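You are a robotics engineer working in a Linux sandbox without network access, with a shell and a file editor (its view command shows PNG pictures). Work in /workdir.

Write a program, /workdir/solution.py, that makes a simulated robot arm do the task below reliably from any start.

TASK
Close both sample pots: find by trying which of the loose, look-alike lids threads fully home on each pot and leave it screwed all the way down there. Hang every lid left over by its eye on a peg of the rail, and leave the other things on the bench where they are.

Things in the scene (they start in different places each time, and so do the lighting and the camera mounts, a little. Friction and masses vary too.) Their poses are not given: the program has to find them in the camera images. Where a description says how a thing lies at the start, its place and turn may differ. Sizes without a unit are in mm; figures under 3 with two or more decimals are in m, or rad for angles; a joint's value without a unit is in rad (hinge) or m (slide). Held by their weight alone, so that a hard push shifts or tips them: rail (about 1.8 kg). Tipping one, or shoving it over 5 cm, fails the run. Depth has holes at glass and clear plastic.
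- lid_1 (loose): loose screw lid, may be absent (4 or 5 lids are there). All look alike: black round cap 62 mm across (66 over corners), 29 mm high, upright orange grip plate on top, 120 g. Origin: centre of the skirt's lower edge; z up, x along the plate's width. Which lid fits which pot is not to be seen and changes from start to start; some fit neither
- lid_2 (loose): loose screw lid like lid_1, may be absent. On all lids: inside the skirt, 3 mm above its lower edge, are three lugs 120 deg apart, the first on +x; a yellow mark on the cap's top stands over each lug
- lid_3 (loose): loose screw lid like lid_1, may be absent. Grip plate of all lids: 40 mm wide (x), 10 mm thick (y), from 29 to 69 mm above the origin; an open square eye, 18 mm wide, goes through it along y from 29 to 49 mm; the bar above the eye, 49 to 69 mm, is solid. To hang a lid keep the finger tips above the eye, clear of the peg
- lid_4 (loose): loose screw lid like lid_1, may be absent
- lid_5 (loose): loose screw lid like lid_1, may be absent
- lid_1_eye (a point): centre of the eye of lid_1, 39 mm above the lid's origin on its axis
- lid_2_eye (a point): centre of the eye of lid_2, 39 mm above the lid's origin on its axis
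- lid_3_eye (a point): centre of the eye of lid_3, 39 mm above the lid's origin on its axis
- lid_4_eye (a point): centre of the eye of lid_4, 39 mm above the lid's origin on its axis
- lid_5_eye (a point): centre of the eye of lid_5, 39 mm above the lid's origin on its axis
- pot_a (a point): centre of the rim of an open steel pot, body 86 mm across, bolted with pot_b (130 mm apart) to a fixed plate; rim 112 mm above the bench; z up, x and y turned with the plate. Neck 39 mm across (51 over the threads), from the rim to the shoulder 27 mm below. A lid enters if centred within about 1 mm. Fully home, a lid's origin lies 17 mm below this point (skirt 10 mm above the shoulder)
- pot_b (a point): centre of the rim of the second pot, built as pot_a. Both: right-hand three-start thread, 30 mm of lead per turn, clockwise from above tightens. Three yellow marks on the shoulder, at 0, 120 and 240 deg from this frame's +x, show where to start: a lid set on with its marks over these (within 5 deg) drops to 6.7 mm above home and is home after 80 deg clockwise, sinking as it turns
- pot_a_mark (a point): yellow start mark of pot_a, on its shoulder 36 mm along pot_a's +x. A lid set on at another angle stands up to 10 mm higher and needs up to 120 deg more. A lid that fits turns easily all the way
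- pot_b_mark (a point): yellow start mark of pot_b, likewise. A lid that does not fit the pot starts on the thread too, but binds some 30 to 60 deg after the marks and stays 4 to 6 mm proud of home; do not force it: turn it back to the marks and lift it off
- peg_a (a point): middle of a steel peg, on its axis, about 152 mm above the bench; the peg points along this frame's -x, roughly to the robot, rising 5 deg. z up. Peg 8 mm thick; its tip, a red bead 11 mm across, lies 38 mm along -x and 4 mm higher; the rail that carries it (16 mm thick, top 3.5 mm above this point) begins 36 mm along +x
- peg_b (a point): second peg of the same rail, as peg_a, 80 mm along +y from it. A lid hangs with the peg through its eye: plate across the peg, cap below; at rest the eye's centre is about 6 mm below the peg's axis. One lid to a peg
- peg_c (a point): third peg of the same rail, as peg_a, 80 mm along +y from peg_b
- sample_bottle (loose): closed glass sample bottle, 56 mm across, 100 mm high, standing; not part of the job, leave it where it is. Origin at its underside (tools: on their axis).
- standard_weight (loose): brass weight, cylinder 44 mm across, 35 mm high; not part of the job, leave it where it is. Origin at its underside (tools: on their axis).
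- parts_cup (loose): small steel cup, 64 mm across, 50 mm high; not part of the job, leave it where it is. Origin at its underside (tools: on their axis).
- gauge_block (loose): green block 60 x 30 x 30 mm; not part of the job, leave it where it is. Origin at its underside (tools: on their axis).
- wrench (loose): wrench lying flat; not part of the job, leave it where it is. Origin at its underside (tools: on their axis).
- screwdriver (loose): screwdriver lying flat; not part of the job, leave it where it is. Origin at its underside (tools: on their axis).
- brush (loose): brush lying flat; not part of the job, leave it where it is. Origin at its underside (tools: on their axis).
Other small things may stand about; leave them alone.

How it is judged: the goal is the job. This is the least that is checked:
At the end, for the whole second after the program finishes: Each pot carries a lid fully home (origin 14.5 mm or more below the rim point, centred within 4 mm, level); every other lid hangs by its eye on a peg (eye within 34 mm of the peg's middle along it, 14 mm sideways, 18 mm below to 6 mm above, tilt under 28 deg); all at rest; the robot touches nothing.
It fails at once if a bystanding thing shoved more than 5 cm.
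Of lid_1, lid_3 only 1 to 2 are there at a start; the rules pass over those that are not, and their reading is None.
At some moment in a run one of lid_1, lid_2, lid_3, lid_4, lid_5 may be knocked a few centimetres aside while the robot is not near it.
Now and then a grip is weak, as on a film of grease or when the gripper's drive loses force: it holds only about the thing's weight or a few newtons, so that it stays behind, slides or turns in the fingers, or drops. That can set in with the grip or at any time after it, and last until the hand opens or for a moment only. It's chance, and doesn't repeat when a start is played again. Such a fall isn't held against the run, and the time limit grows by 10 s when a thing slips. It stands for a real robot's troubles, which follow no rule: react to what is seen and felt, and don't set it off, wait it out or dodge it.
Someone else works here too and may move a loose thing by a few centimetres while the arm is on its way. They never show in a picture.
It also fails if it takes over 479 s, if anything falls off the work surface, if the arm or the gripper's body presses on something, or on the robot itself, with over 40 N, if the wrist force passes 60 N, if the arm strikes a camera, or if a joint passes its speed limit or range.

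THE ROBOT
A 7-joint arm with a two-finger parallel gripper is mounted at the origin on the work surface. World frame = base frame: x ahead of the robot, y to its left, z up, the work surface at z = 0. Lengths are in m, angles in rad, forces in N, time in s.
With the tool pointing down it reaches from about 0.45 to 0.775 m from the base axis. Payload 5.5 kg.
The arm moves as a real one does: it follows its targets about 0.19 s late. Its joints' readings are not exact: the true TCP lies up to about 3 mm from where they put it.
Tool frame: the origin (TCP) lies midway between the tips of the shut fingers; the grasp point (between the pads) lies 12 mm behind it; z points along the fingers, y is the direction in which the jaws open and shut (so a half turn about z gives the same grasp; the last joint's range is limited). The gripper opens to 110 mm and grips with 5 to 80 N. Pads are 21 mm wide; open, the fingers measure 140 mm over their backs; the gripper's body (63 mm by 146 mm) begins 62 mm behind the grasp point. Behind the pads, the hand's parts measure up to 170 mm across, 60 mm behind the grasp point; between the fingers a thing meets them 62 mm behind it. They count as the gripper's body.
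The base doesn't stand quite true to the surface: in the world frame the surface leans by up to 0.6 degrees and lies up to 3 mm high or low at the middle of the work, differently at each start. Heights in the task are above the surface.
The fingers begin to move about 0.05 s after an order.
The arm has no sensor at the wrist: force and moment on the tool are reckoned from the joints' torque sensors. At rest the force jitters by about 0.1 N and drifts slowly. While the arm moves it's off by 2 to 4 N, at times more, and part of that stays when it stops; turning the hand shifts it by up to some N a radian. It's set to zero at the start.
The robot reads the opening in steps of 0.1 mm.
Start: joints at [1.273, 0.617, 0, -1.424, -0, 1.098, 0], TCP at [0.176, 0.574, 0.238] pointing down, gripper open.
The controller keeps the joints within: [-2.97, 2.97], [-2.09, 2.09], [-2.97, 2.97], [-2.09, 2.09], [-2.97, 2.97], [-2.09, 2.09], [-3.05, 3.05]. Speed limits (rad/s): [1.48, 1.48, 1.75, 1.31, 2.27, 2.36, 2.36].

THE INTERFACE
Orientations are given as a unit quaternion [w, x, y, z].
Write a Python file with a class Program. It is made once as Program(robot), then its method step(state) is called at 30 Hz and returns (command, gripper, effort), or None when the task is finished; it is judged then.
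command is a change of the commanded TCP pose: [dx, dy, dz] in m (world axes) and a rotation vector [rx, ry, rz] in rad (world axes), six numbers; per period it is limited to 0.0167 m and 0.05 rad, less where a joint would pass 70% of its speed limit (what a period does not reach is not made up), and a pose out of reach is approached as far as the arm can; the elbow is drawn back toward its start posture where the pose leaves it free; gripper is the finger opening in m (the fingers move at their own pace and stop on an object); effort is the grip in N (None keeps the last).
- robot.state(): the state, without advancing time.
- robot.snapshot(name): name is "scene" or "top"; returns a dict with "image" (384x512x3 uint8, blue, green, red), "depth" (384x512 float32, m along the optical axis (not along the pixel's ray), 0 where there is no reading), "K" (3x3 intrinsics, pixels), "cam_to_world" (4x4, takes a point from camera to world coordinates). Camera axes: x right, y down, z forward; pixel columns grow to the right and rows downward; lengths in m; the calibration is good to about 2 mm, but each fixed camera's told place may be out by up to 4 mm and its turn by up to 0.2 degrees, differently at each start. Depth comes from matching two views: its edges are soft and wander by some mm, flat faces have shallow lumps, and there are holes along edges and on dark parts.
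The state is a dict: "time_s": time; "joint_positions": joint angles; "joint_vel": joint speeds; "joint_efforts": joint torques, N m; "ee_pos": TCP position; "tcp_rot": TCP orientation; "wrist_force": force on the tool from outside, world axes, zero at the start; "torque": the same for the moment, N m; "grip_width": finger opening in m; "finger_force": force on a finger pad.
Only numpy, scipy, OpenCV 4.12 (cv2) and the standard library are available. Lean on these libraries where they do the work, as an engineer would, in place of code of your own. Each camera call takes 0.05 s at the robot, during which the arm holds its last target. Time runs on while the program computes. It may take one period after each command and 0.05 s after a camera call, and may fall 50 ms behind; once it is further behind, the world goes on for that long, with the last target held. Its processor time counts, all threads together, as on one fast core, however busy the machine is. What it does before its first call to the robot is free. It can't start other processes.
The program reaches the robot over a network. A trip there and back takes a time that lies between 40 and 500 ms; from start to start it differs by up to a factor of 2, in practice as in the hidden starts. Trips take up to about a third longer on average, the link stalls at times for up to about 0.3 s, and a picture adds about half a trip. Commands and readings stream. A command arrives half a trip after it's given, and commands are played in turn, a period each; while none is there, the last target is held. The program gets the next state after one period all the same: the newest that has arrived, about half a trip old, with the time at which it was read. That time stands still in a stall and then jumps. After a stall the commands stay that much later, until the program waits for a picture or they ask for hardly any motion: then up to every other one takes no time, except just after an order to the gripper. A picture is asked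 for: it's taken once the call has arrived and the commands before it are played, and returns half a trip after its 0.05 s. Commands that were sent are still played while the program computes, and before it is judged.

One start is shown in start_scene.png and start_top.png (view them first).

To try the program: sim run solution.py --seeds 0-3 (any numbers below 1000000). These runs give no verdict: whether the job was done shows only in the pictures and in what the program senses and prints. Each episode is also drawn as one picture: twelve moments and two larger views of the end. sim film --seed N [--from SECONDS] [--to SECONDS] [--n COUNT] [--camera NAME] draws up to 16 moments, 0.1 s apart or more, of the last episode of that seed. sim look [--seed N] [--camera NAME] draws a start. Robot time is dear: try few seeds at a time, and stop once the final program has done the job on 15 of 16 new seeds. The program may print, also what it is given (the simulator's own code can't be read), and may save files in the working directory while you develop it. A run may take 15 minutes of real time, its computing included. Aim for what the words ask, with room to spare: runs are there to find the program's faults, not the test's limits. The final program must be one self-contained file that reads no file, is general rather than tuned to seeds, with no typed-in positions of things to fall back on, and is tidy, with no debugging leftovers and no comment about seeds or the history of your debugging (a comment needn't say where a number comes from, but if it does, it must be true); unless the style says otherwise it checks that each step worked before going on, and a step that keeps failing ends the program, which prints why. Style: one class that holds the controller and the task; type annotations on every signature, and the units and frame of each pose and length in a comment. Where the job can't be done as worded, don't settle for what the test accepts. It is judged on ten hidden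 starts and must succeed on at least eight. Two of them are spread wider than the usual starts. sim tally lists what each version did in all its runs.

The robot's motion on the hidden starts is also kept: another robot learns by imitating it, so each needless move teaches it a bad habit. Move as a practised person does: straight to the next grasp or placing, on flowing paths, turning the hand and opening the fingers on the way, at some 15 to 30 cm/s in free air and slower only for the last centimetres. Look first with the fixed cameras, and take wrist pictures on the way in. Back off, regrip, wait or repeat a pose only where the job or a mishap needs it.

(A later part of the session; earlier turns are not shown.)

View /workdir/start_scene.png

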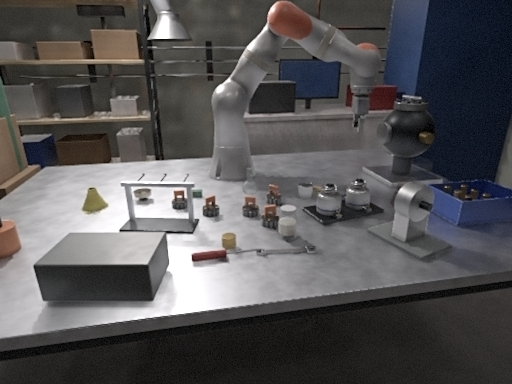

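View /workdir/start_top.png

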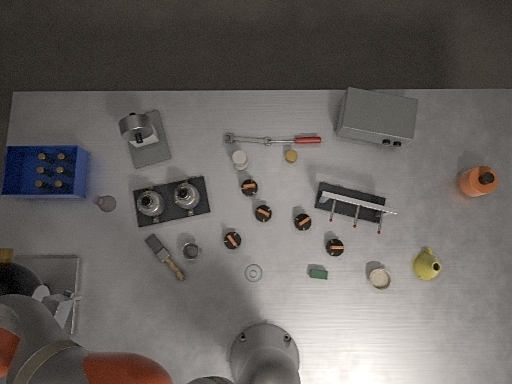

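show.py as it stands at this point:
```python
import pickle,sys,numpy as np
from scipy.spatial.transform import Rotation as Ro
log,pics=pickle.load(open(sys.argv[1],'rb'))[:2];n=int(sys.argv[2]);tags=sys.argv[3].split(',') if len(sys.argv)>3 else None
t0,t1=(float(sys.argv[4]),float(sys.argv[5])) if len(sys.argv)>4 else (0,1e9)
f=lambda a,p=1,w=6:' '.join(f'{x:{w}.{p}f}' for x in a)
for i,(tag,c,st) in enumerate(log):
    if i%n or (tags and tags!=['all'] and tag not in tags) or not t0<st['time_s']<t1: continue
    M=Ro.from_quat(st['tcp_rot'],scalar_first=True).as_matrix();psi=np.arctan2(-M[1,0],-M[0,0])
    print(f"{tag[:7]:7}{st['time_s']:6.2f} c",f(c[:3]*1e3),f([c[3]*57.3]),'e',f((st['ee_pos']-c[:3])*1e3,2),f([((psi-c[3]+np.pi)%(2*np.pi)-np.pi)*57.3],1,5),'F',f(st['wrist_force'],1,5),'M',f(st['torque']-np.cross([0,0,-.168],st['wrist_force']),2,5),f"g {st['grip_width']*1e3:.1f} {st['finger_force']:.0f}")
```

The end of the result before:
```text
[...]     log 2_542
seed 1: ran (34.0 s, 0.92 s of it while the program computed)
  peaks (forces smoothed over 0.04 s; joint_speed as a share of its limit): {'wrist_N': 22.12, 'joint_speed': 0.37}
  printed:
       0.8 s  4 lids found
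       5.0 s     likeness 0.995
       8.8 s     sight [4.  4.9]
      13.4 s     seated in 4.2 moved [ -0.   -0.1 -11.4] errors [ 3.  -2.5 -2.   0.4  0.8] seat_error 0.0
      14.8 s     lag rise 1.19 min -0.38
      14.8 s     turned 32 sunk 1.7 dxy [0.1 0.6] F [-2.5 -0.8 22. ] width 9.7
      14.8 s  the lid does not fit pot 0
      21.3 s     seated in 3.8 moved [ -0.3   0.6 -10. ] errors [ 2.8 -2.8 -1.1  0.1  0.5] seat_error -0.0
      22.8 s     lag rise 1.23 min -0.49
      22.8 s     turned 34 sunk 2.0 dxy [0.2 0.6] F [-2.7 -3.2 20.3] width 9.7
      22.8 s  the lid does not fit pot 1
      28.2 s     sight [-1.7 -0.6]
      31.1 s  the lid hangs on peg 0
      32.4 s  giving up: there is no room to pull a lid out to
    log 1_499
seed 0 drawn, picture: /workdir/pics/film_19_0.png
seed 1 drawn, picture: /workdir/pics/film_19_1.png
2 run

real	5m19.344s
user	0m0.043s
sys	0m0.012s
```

```bash
cd /workdir; python3 show.py runs/2_542.pkl 6 all 26.5 46 | cut -c1-170;python3 show.py runs/2_542.pkl 5 all 15.5 19;  python3 show.py runs/1_499.pkl 4 all 28 32.4
```

View /workdir/pics/film_19_1.png

```text
bring_t 26.60 c  553.8  390.7  176.7   53.8 e   0.05   0.11  13.66   0.0 F   1.1  -1.2   0.3 M -0.04 -0.05  0.01 g 9.9 20
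seat    26.81 c  553.8  390.7  170.4   53.8 e   0.14   0.13  19.94   0.0 F   1.1  -1.1   0.3 M -0.05 -0.04  0.01 g 9.9 20
seat    26.92 c  553.8  390.7  170.4   53.8 e   0.18   0.14  18.77   0.0 F   1.0  -1.2   0.9 M -0.05 -0.03  0.00 g 9.9 20
seat    27.22 c  553.8  390.7  170.4   53.8 e  -0.01   0.02   4.93   0.0 F   1.6   0.1  -1.2 M -0.01 -0.03  0.07 g 9.9 20
seat    27.39 c  553.8  390.7  170.4   53.8 e  -0.09  -0.07   1.21   0.0 F   1.4  -0.5  -0.8 M -0.06  0.05  0.07 g 9.7 40
seat    27.62 c  553.8  390.7  170.1   53.8 e  -0.10  -0.07   0.40   0.0 F   1.3  -0.4  -0.5 M -0.06  0.06  0.07 g 9.7 40
seat    27.80 c  553.8  390.7  169.1   53.8 e  -0.09  -0.06   1.28   0.0 F   1.2  -0.5  -0.5 M -0.06  0.06  0.07 g 9.7 40
seat    28.01 c  553.8  390.7  168.5   53.8 e  -0.10  -0.06   1.80   0.0 F   1.2  -0.6  -0.5 M -0.05  0.04  0.08 g 9.7 40
seat    28.22 c  553.8  390.7  168.5   53.8 e  -0.08  -0.07   1.80   0.0 F   1.1  -0.5  -0.4 M -0.06  0.05  0.07 g 9.7 40
seat    28.41 c  553.8  390.7  167.8   53.8 e  -0.09  -0.06   1.80   0.0 F   1.4  -0.5  -0.3 M -0.06  0.05  0.08 g 9.7 40
seat    28.42 c  553.8  390.7  167.8   53.8 e  -0.09  -0.05   1.80   0.0 F   1.3  -0.4  -0.3 M -0.06  0.04  0.08 g 9.7 40
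seat    28.81 c  553.8  390.7  167.0   53.8 e  -0.12  -0.06   1.54   0.0 F   1.3  -0.3   0.1 M -0.06  0.10  0.10 g 9.7 40
seat    29.01 c  553.8  390.7  166.5   53.8 e  -0.13  -0.06   1.80   0.0 F   1.0  -0.4   0.2 M -0.07  0.11  0.09 g 9.7 40
seat    29.20 c  553.8  390.7  166.0   53.8 e  -0.15  -0.06   1.80   0.0 F   0.8  -0.6  -0.1 M -0.05  0.13  0.10 g 9.7 40
seat    29.41 c  553.6  390.6  165.8   53.8 e   0.00  -0.00   1.80   0.0 F   0.7  -0.6  -0.2 M -0.04  0.14  0.09 g 9.7 40
seat    29.61 c  553.6  390.6  165.0   53.8 e   0.01  -0.00   1.80   0.0 F   0.6  -0.5  -0.5 M -0.05  0.15  0.08 g 9.7 40
seat    29.82 c  553.6  390.6  164.5   53.8 e   0.03  -0.00   1.80   0.0 F   0.6  -0.3  -0.4 M -0.05  0.15  0.09 g 9.7 40
seat    30.00 c  553.6  390.6  164.2   53.8 e   0.01  -0.00   1.80   0.0 F   0.5  -0.3  -0.4 M -0.04  0.13  0.07 g 9.7 40
seat    30.15 c  553.5  390.6  163.9   53.8 e  -0.01  -0.02   1.80   0.0 F   0.8  -0.3  -0.3 M -0.04  0.12  0.09 g 9.7 40
seat    30.42 c  553.5  390.6  163.4   53.8 e  -0.07  -0.01   1.53   0.0 F   1.4  -0.0   0.7 M -0.03  0.10  0.09 g 9.7 40
seat    30.61 c  553.5  390.6  164.0   53.8 e   0.00   0.06   0.57   0.0 F   1.5   0.3   4.4 M -0.09  0.15  0.09 g 9.7 40
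seat    30.82 c  553.2  390.3  163.9   53.8 e   0.46   0.45   0.48   0.0 F   1.5   0.7   7.7 M -0.12  0.19  0.07 g 9.7 40
seat    31.02 c  552.5  389.7  163.9   53.8 e   1.16   1.10   0.42   0.0 F   1.6   0.9   9.9 M -0.16  0.21  0.07 g 9.7 40
seat    31.22 c  552.6  389.9  163.7   53.8 e   1.19   1.07   0.26   0.0 F   1.9   1.3  16.8 M -0.23  0.32  0.06 g 9.7 40
seat    31.39 c  552.4  389.8  163.8   53.8 e   1.24   1.01   0.38   0.0 F   1.4   0.8  10.1 M -0.16  0.26  0.06 g 9.7 40
seat    31.60 c  551.8  389.7  163.9   53.8 e   1.39   0.79   0.43   0.0 F   2.2   2.1   8.7 M -0.01  0.16  0.06 g 9.7 40
seat    31.82 c  551.2  389.7  163.8   53.8 e   1.53   0.48   0.44   0.0 F   1.9   2.5   8.9 M  0.04  0.20  0.06 g 9.7 40
seat    32.02 c  551.2  389.5  163.8   53.8 e   1.46   0.67   0.42   0.0 F   2.2   2.4   9.4 M -0.00  0.18  0.05 g 9.7 40
seat    32.22 c  550.9  389.5  163.8   53.8 e   1.51   0.54   0.45   0.0 F   2.4   2.2   8.0 M  0.02  0.17  0.06 g 9.7 40
seat    32.42 c  550.3  389.3  163.8   53.8 e   1.49   0.58   0.47   0.0 F   2.9   1.5   7.6 M  0.00  0.08  0.07 g 9.7 40
seat    32.60 c  549.9  389.7  163.7   53.8 e   1.59   0.16   0.47   0.0 F   3.1   1.2   7.8 M  0.01  0.05  0.07 g 9.7 40
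seat    32.81 c  549.8  389.8  163.7   53.8 e   1.60  -0.08   0.46   0.0 F   3.2   1.2   7.8 M  0.02  0.05  0.05 g 9.7 40
seat    33.01 c  549.6  389.9  163.7   53.8 e   1.48  -0.28   0.46  -0.0 F   3.4   0.8   7.8 M  0.03 -0.02  0.05 g 9.7 40
seat    33.22 c  549.6  389.9  163.8   53.8 e   0.99  -0.32   0.44  -0.0 F   4.1   0.5   8.7 M  0.02 -0.06  0.06 g 9.7 40
seat    33.41 c  549.6  389.9  163.7   53.8 e   0.67  -0.14   0.44  -0.0 F   4.3  -0.4   8.7 M -0.02 -0.04  0.08 g 9.7 40
seat    33.61 c  549.6  389.9  163.7   53.8 e   0.48   0.05   0.44  -0.0 F   4.1  -0.5   8.6 M -0.03 -0.05  0.07 g 9.7 40
seat    33.82 c  549.6  389.9  163.7   53.8 e   0.32   0.10   0.45  -0.0 F   4.0  -0.1   8.1 M -0.00 -0.05  0.07 g 9.7 40
seat    34.00 c  549.6  389.9  163.7   53.8 e   0.30   0.12   0.45  -0.0 F   4.0  -0.2   8.4 M  0.01 -0.06  0.06 g 9.7 40
seat    34.21 c  549.6  389.9  163.7   53.8 e   0.31   0.11   0.44  -0.0 F   3.9  -0.2   8.6 M -0.00 -0.05  0.07 g 9.7 40
seat    34.41 c  549.6  389.9  163.7   53.8 e   0.31   0.12   0.44  -0.0 F   4.0  -0.2   8.6 M -0.01 -0.06  0.08 g 9.7 40
seat    34.61 c  549.6  389.9  163.7   53.8 e   0.30   0.12   0.44  -0.0 F   3.9  -0.2   8.7 M  0.00 -0.06  0.07 g 9.7 40
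seat    34.81 c  549.6  389.9  163.7   53.8 e   0.32   0.11   0.44  -0.0 F   4.0  -0.2   8.7 M  0.00 -0.06  0.06 g 9.7 40
seat    35.02 c  549.6  389.9  163.7   53.8 e   0.31   0.12   0.44  -0.0 F   4.0  -0.3   8.7 M  0.01 -0.07  0.08 g 9.7 40
seat    35.22 c  549.6  389.9  163.7   53.8 e   0.32   0.12   0.44  -0.0 F   3.9  -0.2   8.6 M -0.01 -0.06  0.06 g 9.7 40
seat    35.41 c  549.6  389.9  163.7   53.8 e   0.32   0.11   0.44  -0.0 F   3.9  -0.3   8.7 M -0.00 -0.06  0.07 g 9.7 40
seat    35.62 c  549.6  389.9  163.7   53.8 e   0.32   0.12   0.44  -0.0 F   3.9  -0.3   8.7 M -0.01 -0.06  0.07 g 9.7 40
seat    35.81 c  549.6  389.9  163.7   53.8 e   0.32   0.12   0.44  -0.0 F   3.9  -0.3   8.8 M -0.01 -0.04  0.06 g 9.7 40
seat    36.00 c  549.6  389.9  163.7   53.8 e   0.30   0.12   0.44  -0.0 F   3.9  -0.3   8.8 M -0.00 -0.06  0.07 g 9.7 40
seat    36.21 c  549.6  389.9  163.7   53.8 e   0.31   0.11   0.44  -0.0 F   3.9  -0.4   8.8 M  0.00 -0.06  0.07 g 9.7 40
seat    36.42 c  549.6  389.9  163.7   53.8 e   0.32   0.11   0.44  -0.0 F   3.9  -0.3   8.7 M -0.02 -0.07  0.05 g 9.7 40
seat    36.62 c  549.6  389.9  163.7   53.8 e   0.31   0.12   0.44  -0.0 F   3.9  -0.3   8.7 M -0.01 -0.07  0.07 g 9.7 40
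seat    36.82 c  549.6  389.9  163.7   53.8 e   0.31   0.10   0.44  -0.0 F   3.9  -0.4   8.7 M -0.00 -0.06  0.07 g 9.7 40
seat    37.01 c  549.6  389.9  163.7   53.8 e   0.31   0.11   0.44  -0.0 F   4.0  -0.3   8.7 M -0.02 -0.05  0.06 g 9.7 40
seat    37.22 c  549.6  389.9  163.7   53.8 e   0.32   0.10   0.44  -0.0 F   3.9  -0.3   8.7 M -0.02 -0.06  0.06 g 9.7 40
seat    37.42 c  549.6  389.9  163.7   53.8 e   0.33   0.11   0.44  -0.0 F   3.9  -0.3   8.7 M -0.01 -0.07  0.07 g 9.7 40
seat    37.61 c  549.6  389.9  163.7   53.8 e   0.32   0.11   0.44  -0.0 F   3.9  -0.4   8.7 M -0.01 -0.07  0.07 g 9.7 40
seat    37.81 c  549.6  389.9  163.7   53.8 e   0.31   0.12   0.44  -0.0 F   3.9  -0.4   8.8 M -0.02 -0.07  0.07 g 9.7 40
seat    38.02 c  549.6  389.9  163.7   53.8 e   0.31   0.10   0.44  -0.0 F   3.9  -0.4   8.8 M -0.01 -0.06  0.06 g 9.7 40
seat    38.21 c  549.6  389.9  163.7   53.8 e   0.32   0.11   0.44  -0.0 F   3.9  -0.4   8.7 M -0.01 -0.06  0.06 g 9.7 40
seat    38.41 c  549.6  389.9  163.7   53.8 e   0.31   0.11   0.44  -0.0 F   4.0  -0.5   8.7 M -0.01 -0.06  0.06 g 9.7 40
seat    38.61 c  549.6  389.9  163.7   53.8 e   0.32   0.10   0.44  -0.0 F   3.9  -0.4   8.8 M -0.02 -0.06  0.07 g 9.7 40
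seat    38.79 c  549.6  389.9  163.7   53.8 e   0.32   0.10   0.44  -0.0 F   4.0  -0.5   8.8 M -0.00 -0.07  0.07 g 9.7 40
seat    39.00 c  549.6  389.9  163.7   53.8 e   0.32   0.10   0.44  -0.0 F   3.9  -0.4   8.7 M -0.01 -0.07  0.06 g 9.7 40
seat    39.22 c  549.6  389.9  163.7   53.8 e   0.31   0.10   0.44  -0.0 F   3.9  -0.4   8.7 M -0.02 -0.06  0.06 g 9.7 40
seat    39.41 c  549.6  389.9  163.7   53.8 e   0.31   0.10   0.44  -0.0 F   4.0  -0.4   8.7 M -0.01 -0.06  0.07 g 9.7 40
seat    39.61 c  549.6  389.9  163.7   53.8 e   0.31   0.11   0.44  -0.0 F   4.0  -0.3   8.8 M -0.02 -0.05  0.07 g 9.7 40
seat    39.82 c  549.6  389.9  163.7   53.8 e   0.31   0.10   0.44  -0.0 F   4.0  -0.3   8.9 M -0.02 -0.06  0.07 g 9.7 40
seat    40.01 c  549.6  389.9  163.7   53.8 e   0.32   0.10   0.44  -0.0 F   3.9  -0.4   8.8 M -0.02 -0.06  0.07 g 9.7 40
seat    40.22 c  549.6  389.9  163.7   53.8 e   0.31   0.10   0.44  -0.0 F   3.9  -0.3   8.7 M -0.02 -0.07  0.06 g 9.7 40
seat    40.39 c  549.6  389.9  163.7   53.8 e   0.32   0.10   0.44  -0.0 F   3.9  -0.3   8.8 M -0.02 -0.07  0.07 g 9.7 40
seat    40.62 c  549.6  389.9  163.7   53.8 e   0.32   0.11   0.44  -0.0 F   4.0  -0.3   8.8 M -0.03 -0.05  0.07 g 9.7 40
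seat    40.81 c  549.6  389.9  163.7   53.8 e   0.31   0.11   0.44  -0.0 F   4.0  -0.3   8.7 M -0.02 -0.05  0.07 g 9.7 40
seat    41.00 c  549.6  389.9  163.7   53.8 e   0.32   0.10   0.44  -0.0 F   3.9  -0.3   8.8 M -0.02 -0.06  0.07 g 9.7 40
seat    41.22 c  549.6  389.9  163.7   53.8 e   0.31   0.10   0.44  -0.0 F   3.9  -0.3   8.7 M -0.02 -0.06  0.07 g 9.7 40
seat    41.40 c  549.6  389.9  163.7   53.8 e   0.32   0.10   0.44  -0.0 F   3.9  -0.3   8.8 M  0.00 -0.06  0.07 g 9.7 40
seat    41.61 c  549.6  389.9  163.7   53.8 e   0.31   0.10   0.44  -0.0 F   4.0  -0.3   8.8 M -0.02 -0.07  0.07 g 9.7 40
seat    41.82 c  549.6  389.9  163.7   53.8 e   0.31   0.11   0.44  -0.0 F   3.9  -0.3   8.8 M -0.01 -0.07  0.08 g 9.7 40
seat    42.02 c  549.6  389.9  163.7   53.8 e   0.31   0.10   0.44  -0.0 F   4.0  -0.2   8.7 M -0.03 -0.06  0.07 g 9.7 40
seat    42.22 c  549.6  389.9  163.7   53.8 e   0.32   0.10   0.44  -0.0 F   3.9  -0.2   8.7 M -0.02 -0.07  0.06 g 9.7 40
seat    42.41 c  549.6  389.9  163.7   53.8 e   0.31   0.11   0.44  -0.0 F   4.0  -0.3   8.7 M -0.02 -0.06  0.06 g 9.7 40
seat    42.61 c  549.6  389.9  163.7   53.8 e   0.31   0.10   0.44  -0.0 F   3.9  -0.3   8.8 M -0.01 -0.07  0.06 g 9.7 40
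seat    42.82 c  549.6  389.9  163.7   53.8 e   0.30   0.11   0.44  -0.0 F   4.0  -0.3   8.7 M -0.02 -0.05  0.07 g 9.7 40
seat    43.01 c  549.6  389.9  163.7   53.8 e   0.31   0.11   0.44  -0.0 F   3.9  -0.3   8.8 M -0.03 -0.08  0.06 g 9.7 40
seat    43.21 c  549.6  389.9  163.7   53.8 e   0.31   0.11   0.44  -0.0 F   3.9  -0.3   8.7 M -0.01 -0.07  0.07 g 9.7 40
seat    43.42 c  549.6  389.9  163.7   53.8 e   0.31   0.11   0.44  -0.0 F   3.9  -0.3   8.7 M -0.01 -0.06  0.08 g 9.7 40
seat    43.62 c  549.6  389.9  165.3   53.8 e   0.31   0.10  -1.15  -0.0 F   4.0  -0.3   8.8 M -0.01 -0.05  0.06 g 9.7 40
seat    43.82 c  549.6  389.9  175.2   53.8 e   0.31   0.10 -11.10  -0.0 F   3.9  -0.2   8.8 M -0.02 -0.06  0.06 g 9.7 40
seat    44.01 c  549.6  389.9  185.2   53.8 e   0.29   0.07 -21.02  -0.0 F   3.9  -0.1   6.1 M  0.01 -0.05  0.07 g 9.7 40
set_dow 44.22 c  549.6  389.9  191.0   53.8 e  -0.02  -0.02 -23.40  -0.0 F   2.3   0.2  -1.8 M  0.05  0.03  0.10 g 9.7 40
set_dow 44.42 c  549.6  387.1  209.2   53.8 e  -0.00   2.79 -34.86  -0.0 F   1.3   0.1  -2.5 M  0.06  0.04  0.05 g 9.7 40
set_dow 44.62 c  549.2  357.5  243.3   53.8 e   0.32  32.47 -59.58   0.0 F   1.1  -0.1  -2.0 M  0.04  0.04  0.04 g 9.7 40
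set_dow 44.80 c  548.7  304.4  260.4   53.8 e   0.85  85.43 -70.35  -0.0 F   0.9  -0.1  -3.0 M  0.05  0.04  0.03 g 9.9 20
set_dow 45.00 c  548.1  248.7  265.2   53.8 e   1.30 138.28 -59.61   0.0 F   1.4   0.9  -3.9 M -0.06  0.06  0.04 g 9.9 20
set_dow 45.22 c  547.6  192.9  261.8   53.8 e   2.07 167.02 -24.26   0.0 F   1.4   1.2  -1.4 M -0.09  0.03  0.04 g 9.9 20
set_dow 45.42 c  547.0  141.0  241.9   53.8 e   2.60 170.52  15.00   0.0 F   0.7   0.4  -1.1 M  0.01  0.03  0.03 g 9.9 20
set_dow 45.62 c  546.7  102.9  201.5   53.8 e   2.56 153.87  62.36   0.0 F   1.1   0.4  -1.2 M  0.03  0.02  0.06 g 9.9 20
set_dow 45.81 c  546.5   83.9  149.2   53.8 e   2.26 119.70 112.46   0.0 F   0.8   0.8  -0.3 M  0.03  0.01  0.06 g 9.9 20
screw   15.68 c  529.2  263.6  154.8   -0.8 e   0.10   0.15   1.74  17.8 F   4.6  -3.7   4.6 M -0.06 -0.01  0.21 g 9.7 40
screw   15.84 c  529.2  263.6  154.3   -6.1 e   0.16   0.19   1.72  17.8 F   4.3  -3.6   5.1 M -0.09 -0.05  0.21 g 9.7 40
screw   16.01 c  529.2  263.6  153.8  -11.3 e   0.14   0.15   1.72  17.8 F   4.0  -3.3   4.8 M -0.11 -0.02  0.20 g 9.7 40
screw   16.18 c  529.2  263.5  153.4  -16.6 e   0.15   0.15   1.73  17.8 F   4.3  -4.0   4.5 M -0.08 -0.04  0.25 g 9.7 40
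screw   16.33 c  529.2  263.5  153.0  -21.8 e   0.18   0.16   1.72  18.0 F   3.4  -4.6   5.9 M -0.15 -0.02  0.23 g 9.7 40
screw   16.49 c  529.1  263.5  152.5  -27.0 e   0.20   0.17   1.74  18.2 F   4.3  -4.9   5.6 M -0.10 -0.04  0.28 g 9.7 40
screw   16.67 c  529.1  263.4  152.1  -32.3 e   0.23   0.18   1.69  18.0 F   3.8  -5.3   5.9 M -0.15 -0.02  0.28 g 9.7 40
screw   16.83 c  529.1  263.4  152.1  -37.5 e   0.20   0.17   1.25  18.5 F   4.2  -6.0   4.3 M -0.11 -0.04  0.33 g 9.7 40
screw   17.00 c  529.1  263.4  152.1  -42.8 e   0.21   0.08   0.82  18.7 F   4.7  -8.8   4.3 M -0.19 -0.02  0.41 g 9.7 40
screw   17.17 c  529.1  263.3  152.1  -48.0 e   0.23   0.03   0.51  18.8 F   2.9 -10.1  10.3 M -0.20  0.11  0.46 g 9.7 40
screw   17.32 c  529.0  263.3  152.1  -53.3 e   0.36  -0.05   0.44  19.1 F   3.4 -12.2  12.0 M -0.25  0.06  0.54 g 9.9 20
screw   17.51 c  529.0  263.3  152.1  -58.5 e   0.46  -0.15   0.42  18.5 F   3.3 -15.9  12.0 M -0.34  0.00  0.64 g 9.9 20
screw   17.67 c  529.0  263.2  152.1  -63.8 e   0.38  -0.12   0.41  18.8 F   0.9 -16.0  12.4 M -0.36  0.03  0.62 g 9.9 20
screw   17.83 c  528.9  263.2  152.1  -69.0 e   0.33  -0.17   0.40  18.8 F  -0.9 -15.1  13.8 M -0.38  0.15  0.59 g 9.9 20
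screw   18.01 c  528.8  263.1  152.1  -71.2 e   0.31  -0.14   0.39  15.5 F  -0.5 -16.6  14.4 M -0.42  0.18  0.68 g 9.9 20
screw   18.18 c  528.8  263.0  152.1  -71.2 e   0.35  -0.28   0.34  10.2 F   0.5 -19.2  12.5 M -0.47  0.01  0.81 g 9.9 20
screw   18.34 c  528.8  262.9  152.1  -71.2 e   0.29  -0.31   0.29   4.9 F  -0.7 -21.4  10.9 M -0.45 -0.06  0.93 g 10.0 20
screw   18.50 c  528.8  262.7  152.1  -71.2 e   0.17  -0.26   0.18   1.3 F  -0.9 -21.9  11.0 M -0.48 -0.07  1.05 g 10.2 20
leave   18.68 c  528.8  262.7  152.1  -71.2 e   0.11  -0.32   0.16   0.2 F  -1.1 -21.0  10.5 M -0.46 -0.07  1.05 g 10.3 21
hang    28.32 c  431.3 -321.0  175.6   71.0 e  -3.42   0.92   0.41   0.0 F   1.2   1.9  -0.8 M -0.33  0.21 -0.01 g 9.9 20
hang    28.45 c  443.4 -324.4  174.2   71.0 e -15.55   4.31   1.77  -0.0 F   1.2   1.9  -0.8 M -0.32  0.20 -0.01 g 9.9 20
hang    28.59 c  455.9 -328.7  172.7   71.0 e -28.00   8.57   3.19  -0.0 F   1.0   1.9  -0.8 M -0.32  0.19 -0.01 g 9.9 20
hang    28.73 c  461.6 -330.6  172.1   71.0 e -31.53   9.97   3.62  -0.0 F  -0.3   2.1  -1.4 M -0.30  0.00 -0.05 g 9.9 20
hang    28.85 c  461.6 -330.6  172.1   71.0 e -24.58   8.02   2.84  -0.0 F  -0.4   1.7  -1.9 M -0.20 -0.06 -0.08 g 9.9 20
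hang    28.98 c  461.6 -330.6  172.1   71.0 e -14.06   4.68   1.63   0.0 F   0.7   1.7  -2.3 M -0.20  0.07 -0.05 g 9.9 20
hang    29.12 c  463.2 -331.2  171.9   71.0 e  -6.67   2.23   0.73   0.0 F   1.9   2.3  -2.3 M -0.30  0.21 -0.05 g 9.9 20
hang    29.24 c  466.3 -332.3  171.5   71.0 e  -6.28   2.18   0.65   0.0 F   1.2   2.4  -2.2 M -0.31  0.12 -0.07 g 9.9 20
hang    29.38 c  469.4 -333.3  171.2   71.0 e  -8.25   2.86   0.88   0.0 F   0.5   2.2  -2.0 M -0.30  0.05 -0.08 g 9.9 20
hang    29.52 c  470.5 -333.7  171.1   71.0 e  -8.46   2.93   0.92  -0.0 F   0.3   2.5  -1.7 M -0.35  0.04 -0.08 g 9.9 20
hang    29.65 c  472.8 -334.5  170.8   71.0 e  -8.46   2.93   0.93  -0.0 F   0.4   2.1  -1.7 M -0.29  0.05 -0.07 g 9.9 20
hang    29.78 c  475.6 -335.5  170.5   71.0 e  -8.46   2.94   0.92   0.0 F   0.2   1.8  -2.0 M -0.23  0.01 -0.09 g 9.9 20
hang    29.93 c  477.8 -336.2  170.2   71.0 e  -8.46   2.93   0.91   0.0 F   0.1   1.7  -1.9 M -0.22 -0.00 -0.08 g 9.9 20
hang    30.05 c  479.7 -336.9  170.0   71.0 e  -8.46   2.93   0.92  -0.0 F  -0.4   1.4  -1.7 M -0.20 -0.07 -0.08 g 9.9 20
hang    30.18 c  482.1 -337.7  169.7   71.0 e  -8.46   2.94   0.92  -0.0 F  -0.4   1.6  -1.8 M -0.22 -0.05 -0.09 g 9.9 20
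hang    30.32 c  484.5 -338.5  169.4   71.0 e  -8.49   2.84   0.90  -0.0 F  -2.1   0.3  -2.1 M -0.33 -0.02 -0.16 g 9.9 20
hang    30.45 c  487.2 -339.5  168.9   71.0 e  -9.06   2.99   1.18  -0.0 F  -0.8   1.1  -1.8 M -0.43  0.07 -0.11 g 9.9 20
hang    30.59 c  495.3 -342.3  166.8   71.0 e -14.83   4.97   3.02  -0.0 F  -0.9   1.1  -2.0 M -0.41  0.04 -0.12 g 9.9 20
hang    30.70 c  503.9 -345.2  164.6   71.0 e -21.43   7.27   4.99  -0.0 F  -0.9   1.3  -2.0 M -0.43  0.02 -0.13 g 9.9 20
hang    30.84 c  506.8 -346.2  163.9   71.0 e -21.75   7.36   5.38  -0.0 F  -0.6   1.8  -1.6 M -0.44  0.04 -0.10 g 9.9 20
hang    30.98 c  506.8 -346.2  163.9   71.0 e -16.29   5.62   4.14  -0.0 F   0.2   2.0  -1.5 M -0.28  0.04 -0.07 g 9.9 20
leave   31.12 c  506.8 -346.2  163.9   71.0 e  -8.82   3.03   2.24   0.0 F   0.2   1.7  -1.9 M -0.25  0.01 -0.10 g 9.9 20
leave   31.25 c  506.8 -346.2  163.9   71.0 e  -2.99   1.06   0.70   0.0 F   0.2   1.3  -1.8 M -0.19 -0.01 -0.10 g 9.9 20
```

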